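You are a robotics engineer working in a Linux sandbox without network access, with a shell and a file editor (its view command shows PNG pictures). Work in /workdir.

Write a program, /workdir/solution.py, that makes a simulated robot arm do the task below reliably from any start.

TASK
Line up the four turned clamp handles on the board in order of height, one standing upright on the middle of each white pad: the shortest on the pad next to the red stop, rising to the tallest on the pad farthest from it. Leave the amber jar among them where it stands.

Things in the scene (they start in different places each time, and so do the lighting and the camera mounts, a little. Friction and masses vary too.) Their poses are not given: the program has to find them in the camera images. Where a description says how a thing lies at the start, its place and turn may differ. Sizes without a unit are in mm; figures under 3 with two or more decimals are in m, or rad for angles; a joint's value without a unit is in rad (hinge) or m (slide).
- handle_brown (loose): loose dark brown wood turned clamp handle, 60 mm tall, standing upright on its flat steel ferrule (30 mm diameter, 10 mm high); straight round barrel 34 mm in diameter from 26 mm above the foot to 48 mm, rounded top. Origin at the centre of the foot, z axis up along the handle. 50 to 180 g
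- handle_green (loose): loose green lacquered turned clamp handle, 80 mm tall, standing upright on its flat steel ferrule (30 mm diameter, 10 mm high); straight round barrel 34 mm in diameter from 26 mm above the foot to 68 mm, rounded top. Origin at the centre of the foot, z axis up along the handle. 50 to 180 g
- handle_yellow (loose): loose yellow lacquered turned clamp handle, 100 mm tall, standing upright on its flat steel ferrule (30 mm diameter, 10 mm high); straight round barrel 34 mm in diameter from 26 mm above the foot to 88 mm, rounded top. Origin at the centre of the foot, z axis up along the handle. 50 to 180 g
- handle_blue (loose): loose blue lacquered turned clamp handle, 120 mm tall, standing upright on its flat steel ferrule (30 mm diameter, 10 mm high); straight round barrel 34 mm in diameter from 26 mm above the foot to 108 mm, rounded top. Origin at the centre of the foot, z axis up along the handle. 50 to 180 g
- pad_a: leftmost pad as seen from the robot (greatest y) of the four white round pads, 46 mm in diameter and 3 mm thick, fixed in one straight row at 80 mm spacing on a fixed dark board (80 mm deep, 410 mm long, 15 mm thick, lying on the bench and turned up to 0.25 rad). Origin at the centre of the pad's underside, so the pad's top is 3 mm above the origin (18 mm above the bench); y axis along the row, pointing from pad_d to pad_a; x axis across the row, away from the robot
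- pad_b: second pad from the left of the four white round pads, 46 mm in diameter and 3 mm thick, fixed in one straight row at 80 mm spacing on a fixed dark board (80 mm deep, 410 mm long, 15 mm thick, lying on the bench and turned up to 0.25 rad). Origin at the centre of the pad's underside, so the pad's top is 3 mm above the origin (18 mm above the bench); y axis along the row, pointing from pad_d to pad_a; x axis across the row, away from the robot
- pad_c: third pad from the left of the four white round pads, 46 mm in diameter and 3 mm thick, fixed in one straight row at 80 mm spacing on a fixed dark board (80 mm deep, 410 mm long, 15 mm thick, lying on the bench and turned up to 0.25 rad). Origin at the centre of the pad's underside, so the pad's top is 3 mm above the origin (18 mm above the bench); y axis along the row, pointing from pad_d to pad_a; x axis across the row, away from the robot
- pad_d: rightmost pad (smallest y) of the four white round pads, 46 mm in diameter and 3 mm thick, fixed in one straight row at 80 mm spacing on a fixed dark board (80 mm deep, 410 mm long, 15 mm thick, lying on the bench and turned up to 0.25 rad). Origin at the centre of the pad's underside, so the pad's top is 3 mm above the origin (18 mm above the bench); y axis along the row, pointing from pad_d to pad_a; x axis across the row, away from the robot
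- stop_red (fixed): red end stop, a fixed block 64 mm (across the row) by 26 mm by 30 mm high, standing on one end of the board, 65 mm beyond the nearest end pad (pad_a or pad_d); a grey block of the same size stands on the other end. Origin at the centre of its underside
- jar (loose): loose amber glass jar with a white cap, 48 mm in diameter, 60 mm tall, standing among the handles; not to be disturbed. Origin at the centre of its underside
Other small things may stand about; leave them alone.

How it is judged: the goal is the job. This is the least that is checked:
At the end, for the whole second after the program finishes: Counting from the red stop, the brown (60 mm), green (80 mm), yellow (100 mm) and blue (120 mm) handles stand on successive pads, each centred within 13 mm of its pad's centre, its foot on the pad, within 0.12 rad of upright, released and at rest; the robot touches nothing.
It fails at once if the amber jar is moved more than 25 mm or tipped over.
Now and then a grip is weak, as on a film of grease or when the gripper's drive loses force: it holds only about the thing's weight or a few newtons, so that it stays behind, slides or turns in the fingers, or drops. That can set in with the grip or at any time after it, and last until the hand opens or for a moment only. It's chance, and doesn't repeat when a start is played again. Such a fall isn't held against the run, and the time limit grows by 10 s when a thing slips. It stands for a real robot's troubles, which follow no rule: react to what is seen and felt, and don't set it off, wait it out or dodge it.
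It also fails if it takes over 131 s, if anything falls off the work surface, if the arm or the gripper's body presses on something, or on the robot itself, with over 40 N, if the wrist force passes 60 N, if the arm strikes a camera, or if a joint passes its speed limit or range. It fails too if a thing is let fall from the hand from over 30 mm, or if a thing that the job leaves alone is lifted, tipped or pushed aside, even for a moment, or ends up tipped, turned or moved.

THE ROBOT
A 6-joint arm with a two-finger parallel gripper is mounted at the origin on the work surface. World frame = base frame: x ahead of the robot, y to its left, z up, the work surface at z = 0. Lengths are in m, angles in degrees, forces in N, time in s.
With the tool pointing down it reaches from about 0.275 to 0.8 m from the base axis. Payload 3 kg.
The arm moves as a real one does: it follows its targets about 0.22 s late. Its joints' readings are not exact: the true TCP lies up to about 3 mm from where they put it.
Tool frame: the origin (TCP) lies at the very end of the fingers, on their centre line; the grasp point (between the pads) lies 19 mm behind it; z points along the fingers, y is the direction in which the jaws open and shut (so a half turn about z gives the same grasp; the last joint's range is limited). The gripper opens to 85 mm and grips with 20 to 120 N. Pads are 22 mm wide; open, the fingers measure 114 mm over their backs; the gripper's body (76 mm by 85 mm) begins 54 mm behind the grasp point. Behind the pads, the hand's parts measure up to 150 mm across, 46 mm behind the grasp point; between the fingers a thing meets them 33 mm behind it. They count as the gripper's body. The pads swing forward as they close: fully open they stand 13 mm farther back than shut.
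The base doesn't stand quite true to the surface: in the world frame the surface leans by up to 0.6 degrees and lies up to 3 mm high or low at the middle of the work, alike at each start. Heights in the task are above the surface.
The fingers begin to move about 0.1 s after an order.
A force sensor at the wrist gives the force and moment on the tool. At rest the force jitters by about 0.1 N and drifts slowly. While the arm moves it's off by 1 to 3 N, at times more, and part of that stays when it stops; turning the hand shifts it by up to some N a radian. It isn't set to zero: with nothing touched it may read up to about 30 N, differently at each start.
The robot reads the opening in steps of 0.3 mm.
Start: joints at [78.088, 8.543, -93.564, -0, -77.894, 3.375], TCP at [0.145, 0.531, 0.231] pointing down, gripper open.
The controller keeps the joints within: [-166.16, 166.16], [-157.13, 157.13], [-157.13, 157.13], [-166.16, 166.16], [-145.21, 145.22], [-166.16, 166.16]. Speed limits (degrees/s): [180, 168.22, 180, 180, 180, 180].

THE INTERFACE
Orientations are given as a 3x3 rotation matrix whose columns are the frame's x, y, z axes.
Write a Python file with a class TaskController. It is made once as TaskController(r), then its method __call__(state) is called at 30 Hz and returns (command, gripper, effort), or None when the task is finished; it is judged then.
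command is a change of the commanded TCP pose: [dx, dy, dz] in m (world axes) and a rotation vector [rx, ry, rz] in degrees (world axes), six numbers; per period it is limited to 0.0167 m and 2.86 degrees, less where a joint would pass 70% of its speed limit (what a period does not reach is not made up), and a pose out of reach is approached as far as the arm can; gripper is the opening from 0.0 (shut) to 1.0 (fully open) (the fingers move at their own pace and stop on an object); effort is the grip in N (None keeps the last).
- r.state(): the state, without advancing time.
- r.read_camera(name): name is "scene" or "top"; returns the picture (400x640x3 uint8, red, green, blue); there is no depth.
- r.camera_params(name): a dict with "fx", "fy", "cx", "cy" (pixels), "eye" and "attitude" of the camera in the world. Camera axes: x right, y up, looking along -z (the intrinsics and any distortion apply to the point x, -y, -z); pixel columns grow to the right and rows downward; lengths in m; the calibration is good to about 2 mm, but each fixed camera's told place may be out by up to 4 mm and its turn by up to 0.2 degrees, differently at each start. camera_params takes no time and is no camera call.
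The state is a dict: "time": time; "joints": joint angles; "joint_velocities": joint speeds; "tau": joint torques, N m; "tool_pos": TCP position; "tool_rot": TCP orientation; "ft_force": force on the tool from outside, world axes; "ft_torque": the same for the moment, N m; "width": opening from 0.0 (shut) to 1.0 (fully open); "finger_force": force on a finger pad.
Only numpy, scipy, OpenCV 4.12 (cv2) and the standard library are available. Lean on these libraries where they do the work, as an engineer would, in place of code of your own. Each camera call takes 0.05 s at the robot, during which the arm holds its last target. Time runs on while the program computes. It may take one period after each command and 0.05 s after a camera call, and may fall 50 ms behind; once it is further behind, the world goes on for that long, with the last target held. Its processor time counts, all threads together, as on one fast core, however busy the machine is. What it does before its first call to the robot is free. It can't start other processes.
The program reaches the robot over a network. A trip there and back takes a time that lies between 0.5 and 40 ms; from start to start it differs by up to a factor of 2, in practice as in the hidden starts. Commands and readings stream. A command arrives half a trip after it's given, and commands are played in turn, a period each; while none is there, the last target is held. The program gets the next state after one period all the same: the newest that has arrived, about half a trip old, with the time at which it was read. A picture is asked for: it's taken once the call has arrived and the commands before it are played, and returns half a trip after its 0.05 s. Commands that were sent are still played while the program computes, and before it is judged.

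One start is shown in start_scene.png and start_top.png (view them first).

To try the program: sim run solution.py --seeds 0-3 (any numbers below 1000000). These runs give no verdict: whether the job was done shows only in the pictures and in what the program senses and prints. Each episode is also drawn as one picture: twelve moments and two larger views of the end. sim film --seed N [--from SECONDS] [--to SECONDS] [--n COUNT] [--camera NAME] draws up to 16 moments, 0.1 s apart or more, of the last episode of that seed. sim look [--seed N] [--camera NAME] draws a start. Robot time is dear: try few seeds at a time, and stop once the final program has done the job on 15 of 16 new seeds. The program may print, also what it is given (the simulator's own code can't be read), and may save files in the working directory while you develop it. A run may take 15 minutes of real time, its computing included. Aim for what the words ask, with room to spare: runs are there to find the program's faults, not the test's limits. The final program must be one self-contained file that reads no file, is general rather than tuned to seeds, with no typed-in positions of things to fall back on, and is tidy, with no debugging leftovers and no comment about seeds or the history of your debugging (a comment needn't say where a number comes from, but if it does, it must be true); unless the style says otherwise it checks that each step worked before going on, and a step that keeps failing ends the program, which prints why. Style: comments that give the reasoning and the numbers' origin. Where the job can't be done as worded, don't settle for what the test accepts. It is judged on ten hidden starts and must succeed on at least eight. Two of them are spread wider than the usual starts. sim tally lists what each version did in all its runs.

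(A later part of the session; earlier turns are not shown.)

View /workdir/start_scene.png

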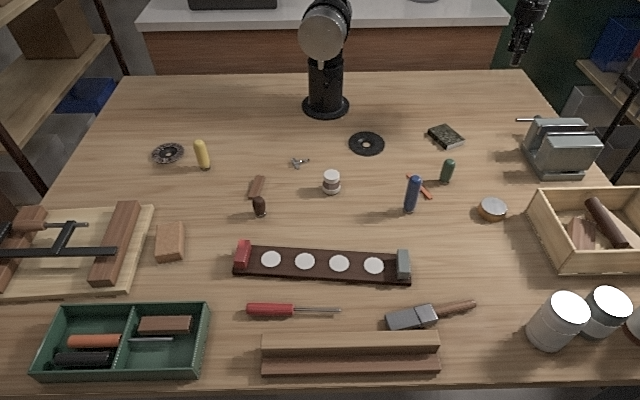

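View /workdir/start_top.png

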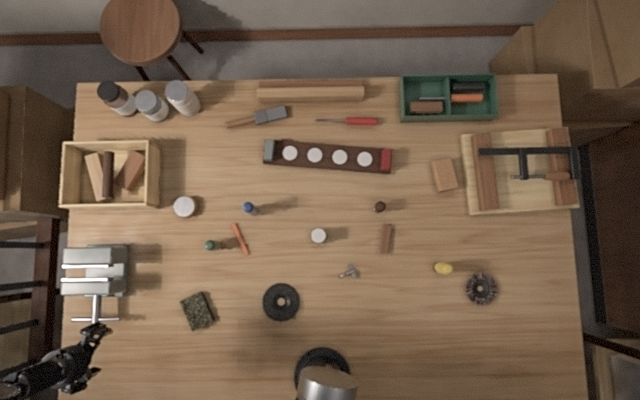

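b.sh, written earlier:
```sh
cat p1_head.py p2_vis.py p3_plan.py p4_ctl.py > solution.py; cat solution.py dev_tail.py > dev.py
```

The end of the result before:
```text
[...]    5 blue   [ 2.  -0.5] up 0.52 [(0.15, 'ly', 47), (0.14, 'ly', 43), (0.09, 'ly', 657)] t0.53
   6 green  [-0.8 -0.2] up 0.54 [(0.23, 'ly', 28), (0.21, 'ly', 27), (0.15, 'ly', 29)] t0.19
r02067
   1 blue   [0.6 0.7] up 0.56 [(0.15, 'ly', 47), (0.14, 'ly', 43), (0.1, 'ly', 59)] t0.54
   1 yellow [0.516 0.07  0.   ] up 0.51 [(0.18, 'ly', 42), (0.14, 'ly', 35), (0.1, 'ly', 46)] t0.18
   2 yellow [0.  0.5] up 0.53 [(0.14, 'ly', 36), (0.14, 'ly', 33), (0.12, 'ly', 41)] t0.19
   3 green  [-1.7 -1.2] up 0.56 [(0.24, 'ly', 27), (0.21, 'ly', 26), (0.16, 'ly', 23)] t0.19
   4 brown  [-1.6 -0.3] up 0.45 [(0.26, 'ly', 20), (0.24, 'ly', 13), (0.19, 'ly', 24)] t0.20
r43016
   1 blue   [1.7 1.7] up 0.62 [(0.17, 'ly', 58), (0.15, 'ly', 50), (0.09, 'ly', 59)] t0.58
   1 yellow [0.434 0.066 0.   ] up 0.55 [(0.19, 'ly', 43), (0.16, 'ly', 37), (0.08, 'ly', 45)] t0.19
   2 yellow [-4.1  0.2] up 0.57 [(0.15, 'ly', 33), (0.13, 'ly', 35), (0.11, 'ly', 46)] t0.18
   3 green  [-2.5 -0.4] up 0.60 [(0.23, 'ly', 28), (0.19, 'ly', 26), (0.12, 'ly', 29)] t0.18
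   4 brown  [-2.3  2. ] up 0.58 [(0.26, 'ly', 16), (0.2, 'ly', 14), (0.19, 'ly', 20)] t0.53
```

```bash
cd /workdir; cat > dev_tail.py <<'E'


import pickle, time
_Base = TaskController
class TaskController(_Base):
    def __init__(s, r):
        s.log=[];s.pics=[];s.held=[];super().__init__(r)
    def take_pictures(s):
        ims={n:[s.robot.read_camera(n) for _ in range(2)] for n in s.cameras}
        rec=(s.arm.state['time'],{n:[((v[0].astype(np.uint16)+v[1]+1)//2).astype(np.uint8)] for n,v in ims.items()},None if s.scene is None else {n:(h.foot,h.axis) for n,h in s.scene.handles.items()})
        if s.arm.holding: h=in_world(s.plan.load,s.arm.pose);s.held.append((rec,h.name,h.foot,h.axis,s.arm.pose))
        elif len(s.pics)<28: s.pics.append(rec)
        for n,c in s.cameras.items(): c.take(ims[n])
    def straighten(s,plan):
        r=yield from super().straighten(plan);print('    held',s.scene.dbg);return r
    def choose(s,p):
        print('  t%.1f'%s.arm.state['time'],[(n[:2],round(float(h.score),2))+(() if h.upright else (h.middle.round(3).tolist(),round(np.degrees(bearing(h.axis))))) for n,h in s.scene.handles.items()])
        s.plan=pl=super().choose(p)
        print('     plan',pl.handle.name,'gap %.0f'%(pl.gap*1e3),pl.grasp.opening,pl.grasp.pose[:3].round(3),np.degrees(pl.grasp.pose[3:]).round(),np.degrees(pl.put[3:]).round(),'lift %.0f'%(1e3*(pl.carry[0,2]-pl.grasp.pose[2])),'to',pl.result.foot.round(3),pl.result.upright)
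        return pl
    def __call__(s, st):
        s.log.append((st,s.arm.pose.copy(),s.arm.holding,s.arm.opening))
        try: c=super().__call__(st)
        except Exception:
            import traceback;traceback.print_exc();c=None
        if c is None or st['time']>129:
            par={n:s.robot.camera_params(n) for n in s.cameras};c=None
            f='data/s%05d.pkl'%(abs(par['top']['eye'][0])*1e7%1e5);print(f)
            pickle.dump((s.log,s.pics,par),open(f,'wb'));pickle.dump(s.held,open(f+'.held','wb'))
        return c
E
cat > topple_tail.py <<'E'

_Dev = TaskController
class TaskController(_Dev):
    def __init__(s,r):
        super().__init__(r);s.rng=np.random.default_rng(int(abs(s.cameras['top'].eye[2])*1e7));s.drop=set(s.rng.permutation(4)[:1])|{0};s.n=0;s.when=None;s.done=set()
    def pick(s,plan):
        if plan.handle.upright or not plan.result.upright or s.rng.random()<.4: yield from super().pick(plan)
        else:
            p=plan.grasp.pose.copy();p[4]-=np.sign(p[4])*.35;print('  INJECT turn')
            yield from super().pick(Plan(plan.handle,Grasp(p,plan.grasp.opening,0),plan.carry,plan.put,0))
        if plan.handle.upright and plan.handle.name not in s.done:
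            s.done.add(plan.handle.name)
            if s.n in s.drop: s.when=s.arm.state['time']+s.rng.uniform(.8,2.6);print('  INJECT drop at %.1f'%s.when)
            s.n+=1
    def __call__(s,st):
        c=super().__call__(st)
        if c and s.when and 0<st['time']-s.when<.3: c=(c[0],.037/.085,c[2])
        return c
E
sh b.sh; sim run top.py --seeds 16-19
```

```text
seed 16: stopped at 22.92 s: the force at the wrist passed 60 N (22.92 s, 0.5 s of it while the program computed)
  peaks (forces smoothed over 0.04 s; joint_speed as a share of its limit): {'wrist_N': 61.68, 'joint_speed': 0.43}
  printed:
      t1.3 [('bl', 0.68), ('ye', 0.41), ('gr', 0.54), ('br', 0.6)]
         plan blue gap 31 0.066 [0.428 0.014 0.079] [62.  0.] [52.  0.] lift 55 to [0.567 0.039 0.018] True
      INJECT drop at 7.6
    the blue handle: it slipped out of the fingers
    11 s: the blue handle lies 52.1 mm from its pad's centre
      t11.1 [('ye', 0.54), ('gr', 0.54), ('br', 0.7), ('bl', 0.7, [0.457, 0.02, 0.017], -175)]
         plan blue gap 42 0.066 [0.457 0.02  0.001] [ 5. -0.] [-77.  -0.] lift 55 to [0.434 0.042 0.017] False
seed 17: ran (57.31 s, 2.38 s of it while the program computed)
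  peaks (forces smoothed over 0.04 s; joint_speed as a share of its limit): {'wrist_N': 18.85, 'joint_speed': 0.5}
  printed:
      t1.3 [('bl', 0.59), ('ye', 0.54), ('gr', 0.39), ('br', 0.38)]
         plan blue gap 31 0.066 [0.476 0.135 0.079] [96.  0.] [96.  0.] lift 55 to [ 0.584 -0.188  0.018] True
      INJECT drop at 8.5
    the blue handle: it slipped out of the fingers
    13 s: the blue handle lies 170.8 mm from its pad's centre
      t12.5 [('ye', 0.54), ('br', 0.52), ('bl', 0.6, [0.742, -0.159, 0.017], -78), ('gr', 0.4)]
         plan blue gap 31 0.066 [ 0.745 -0.173  0.006] [102. -30.] [92. 60.] lift 55 to [ 0.584 -0.188  0.018] True
      INJECT turn
    the blue handle: the fingers met something on the way down
    21 s: the blue handle lies 171.2 mm from its pad's centre
      t21.1 [('ye', 0.54), ('br', 0.53), ('bl', 0.6, [0.742, -0.159, 0.017], -79), ('gr', 0.38)]
         plan blue gap 31 0.066 [ 0.745 -0.173  0.006] [101. -30.] [91. 60.] lift 55 to [ 0.584 -0.188  0.018] True
    the blue handle: the fingers met something on the way down
    30 s: the blue handle lies 171.0 mm from its pad's centre
      t29.7 [('ye', 0.53), ('br', 0.53), ('bl', 0.59, [0.742, -0.159, 0.017], -79), ('gr', 0.38)]
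         plan blue gap 31 0.066 [ 0.745 -0.173  0.006] [101. -30.] [91. 60.] lift 55 to [ 0.584 -0.188  0.018] True
      INJECT turn
    the blue handle: the fingers met something on the way down
    38 s: the blue handle lies 170.7 mm from its pad's centre
      t38.3 [('ye', 0.53), ('br', 0.53), ('bl', 0.59, [0.742, -0.159, 0.017], -79), ('gr', 0.4)]
         plan blue gap 31 0.066 [ 0.744 -0.173  0.006] [101. -30.] [91. 60.] lift 55 to [ 0.584 -0.188  0.018] True
      INJECT turn
    the blue handle: the fingers met something on the way down
    47 s: the blue handle lies 170.5 mm from its pad's centre
      t46.8 [('ye', 0.54), ('br', 0.54), ('bl', 0.61, [0.741, -0.159, 0.017], -79), ('gr', 0.39)]
         plan blue gap 31 0.066 [ 0.744 -0.173  0.006] [101. -30.] [91. 60.] lift 55 to [ 0.584 -0.188  0.018] True
      INJECT turn
    the blue handle: the fingers met something on the way down
    55 s: the blue handle lies 170.7 mm from its pad's centre
      t55.5 [('ye', 0.54), ('br', 0.54), ('bl', 0.62, [0.741, -0.159, 0.017], -80), ('gr', 0.39)]
         plan blue gap 31 0.066 [ 0.744 -0.173  0.006] [100. -30.] [90. 60.] lift 55 to [ 0.584 -0.188  0.018] True
    giving up: the blue handle is still not right after 6 tries
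    data/s53380.pkl
seed 18: ran (124.16 s, 1.93 s of it while the program computed)
  peaks (forces smoothed over 0.04 s; joint_speed as a share of its limit): {'wrist_N': 29.59, 'joint_speed': 0.68}
  printed:
      t1.3 [('bl', 0.59), ('ye', 0.51), ('gr', 0.54), ('br', 0.49)]
         plan blue gap 31 0.066 [0.479 0.181 0.079] [91.  0.] [91.  0.] lift 55 to [0.535 0.017 0.018] True
      INJECT drop at 8.1
    11 s: the blue handle stands 2.5 mm from its pad's centre
      t11.2 [('bl', 0.65), ('ye', 0.52), ('gr', 0.51), ('br', 0.58)]
         plan yellow gap 27 0.066 [0.388 0.284 0.059] [76.  0.] [76.  0.] lift 55 to [0.552 0.095 0.018] True
    23 s: the yellow handle stands 3.1 mm from its pad's centre
      t23.1 [('bl', 0.6), ('ye', 0.65), ('gr', 0.51), ('br', 0.59)]
         plan green gap 27 0.066 [ 0.485 -0.112  0.039] [77.  0.] [77.  0.] lift 105 to [0.568 0.174 0.018] True
      INJECT drop at 30.1
    the green handle: it slipped out of the fingers
    34 s: the green handle lies 265.7 mm from its pad's centre
      t33.5 [('bl', 0.6), ('ye', 0.65), ('br', 0.59), ('gr', 0.52, [0.699, -0.067, 0.017], 12)]
         plan green gap 35 0.066 [ 0.699 -0.067  0.001] [12.  0.] [83.  0.] lift 55 to [ 0.655 -0.12   0.017] False
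    50 s: the green handle lies 307.3 mm from its pad's centre
      t50.3 [('bl', 0.59), ('ye', 0.64), ('br', 0.58), ('gr', 0.54, [0.662, -0.08, 0.017], 86)]
         plan green gap 29 0.066 [ 0.662 -0.081  0.009] [86. 45.] [-54. -45.] lift 55 to [0.568 0.174 0.018] True
      INJECT turn
        held (np.float32(0.07295163), np.float32(0.11514706), np.float64(-27.0), array([-0.004, -0.003]))
    70 s: the green handle lies 87.8 mm from its pad's centre
      t70.0 [('bl', 0.6), ('ye', 0.65), ('br', 0.59), ('gr', 0.54, [0.497, 0.28, 0.017], 121)]
         plan green gap 22 0.066 [0.498 0.279 0.009] [121.  45.] [-59. -45.] lift 55 to [0.568 0.174 0.018] True
      INJECT turn
        held (np.float32(0.0492361), np.float32(0.081395656), np.float64(-27.0), array([ 0.02 , -0.003]))
    88 s: the green handle lies 89.5 mm from its pad's centre
      t88.3 [('bl', 0.58), ('ye', 0.64), ('br', 0.57), ('gr', 0.57, [0.486, 0.273, 0.017], 121)]
         plan green gap 31 0.066 [0.487 0.272 0.009] [121.  45.] [-59. -45.] lift 55 to [0.568 0.174 0.018] True
        held (np.float32(0.18082283), np.float32(0.18082283), np.float64(-6.000000000000001), array([ 0.016, -0.003]))
    105 s: the green handle stands 3.9 mm from its pad's centre
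      t105.4 [('bl', 0.6), ('ye', 0.6), ('br', 0.59), ('gr', 0.6)]
         plan brown gap 19 0.066 [ 0.312 -0.36   0.019] [61.  0.] [61.  0.] lift 55 to [0.584 0.252 0.018] True
    the grip is weak: taking it anew
        held (np.float32(0.0016160745), np.float32(0.0016160745), np.float64(-3.0000000000000004), array([0.024, 0.003]))
    122 s: the brown handle stands 2.7 mm from its pad's centre
    done: the four handles stand on their pads in order
    data/s63296.pkl
seed 19: ran (120.73 s, 1.72 s of it while the program computed)
  peaks (forces smoothed over 0.04 s; joint_speed as a share of its limit): {'wrist_N': 39.4, 'joint_speed': 0.68}
  printed:
      t1.3 [('bl', 0.55), ('ye', 0.51), ('gr', 0.57), ('br', 0.59)]
         plan blue gap 31 0.066 [0.438 0.211 0.079] [76.  0.] [76.  0.] lift 55 to [ 0.596 -0.143  0.018] True
      INJECT drop at 6.4
    the blue handle: it slipped out of the fingers
    9 s: the blue handle stands 389.8 mm from its pad's centre
      t8.7 [('bl', 0.51), ('ye', 0.52), ('gr', 0.57), ('br', 0.64)]
         plan blue gap 30 0.066 [0.436 0.213 0.079] [76.  0.] [76.  0.] lift 55 to [ 0.596 -0.143  0.018] True
    22 s: the blue handle stands 4.6 mm from its pad's centre
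      t22.1 [('bl', 0.62), ('ye', 0.51), ('gr', 0.58), ('br', 0.66)]
         plan yellow gap 27 0.066 [ 0.412 -0.406  0.059] [85.  0.] [85.  0.] lift 55 to [ 0.613 -0.064  0.018] True
      INJECT drop at 29.0
    the yellow handle: it slipped out of the fingers
    33 s: the yellow handle lies 355.8 mm from its pad's centre
      t32.9 [('bl', 0.61), ('gr', 0.56), ('br', 0.64), ('ye', 0.5, [0.38, -0.3, 0.017], 111)]
         plan yellow gap 21 0.066 [ 0.379 -0.299  0.009] [111.  45.] [-39. -45.] lift 105 to [ 0.613 -0.064  0.018] True
      INJECT turn
        held (np.float32(0.035140898), np.float32(0.094313234), np.float64(-29.999999999999996), array([ 0.008, -0.003]))
    54 s: the yellow handle lies 36.0 mm from its pad's centre
      t53.9 [('bl', 0.62), ('gr', 0.57), ('br', 0.64), ('ye', 0.41, [0.68, -0.115, 0.017], -25)]
         plan yellow gap 25 0.066 [ 0.684 -0.116  0.006] [-25.  30.] [-65. -60.] lift 55 to [ 0.613 -0.064  0.018] True
        held (np.float32(0.011917227), np.float32(0.028290683), np.float64(21.0), array([ 0.02 , -0.003]))
    71 s: the yellow handle stands 36.1 mm from its pad's centre
      t71.4 [('bl', 0.62), ('gr', 0.57), ('br', 0.66), ('ye', 0.4)]
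         plan yellow gap 27 0.066 [ 0.598 -0.032  0.077] [77.  0.] [77.  0.] lift 37 to [ 0.613 -0.064  0.018] True
    83 s: the yellow handle stands 14.0 mm from its pad's centre
      t82.7 [('bl', 0.6), ('gr', 0.58), ('br', 0.66), ('ye', 0.54)]
         plan yellow gap 17 0.066 [ 0.616 -0.078  0.077] [73.  0.] [73.  0.] lift 37 to [ 0.613 -0.064  0.018] True
    94 s: the yellow handle stands 6.4 mm from its pad's centre
      t94.4 [('bl', 0.62), ('gr', 0.58), ('br', 0.66), ('ye', 0.61)]
         plan green gap 21 0.066 [ 0.434 -0.045  0.039] [94.  0.] [94.  0.] lift 55 to [0.631 0.014 0.018] True
    107 s: the green handle stands 4.6 mm from its pad's centre
      t106.9 [('bl', 0.62), ('gr', 0.64), ('br', 0.66), ('ye', 0.58)]
         plan brown gap 21 0.066 [0.509 0.107 0.019] [102.   0.] [102.   0.] lift 55 to [0.648 0.092 0.018] True
    119 s: the brown handle stands 2.6 mm from its pad's centre
    done: the four handles stand on their pads in order
    data/s87873.pkl
seed 16 drawn, picture: /workdir/pics/film_33_16.png
seed 17 drawn, picture: /workdir/pics/film_33_17.png
seed 18 drawn, picture: /workdir/pics/film_33_18.png
seed 19 drawn, picture: /workdir/pics/film_33_19.png
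4 run
```

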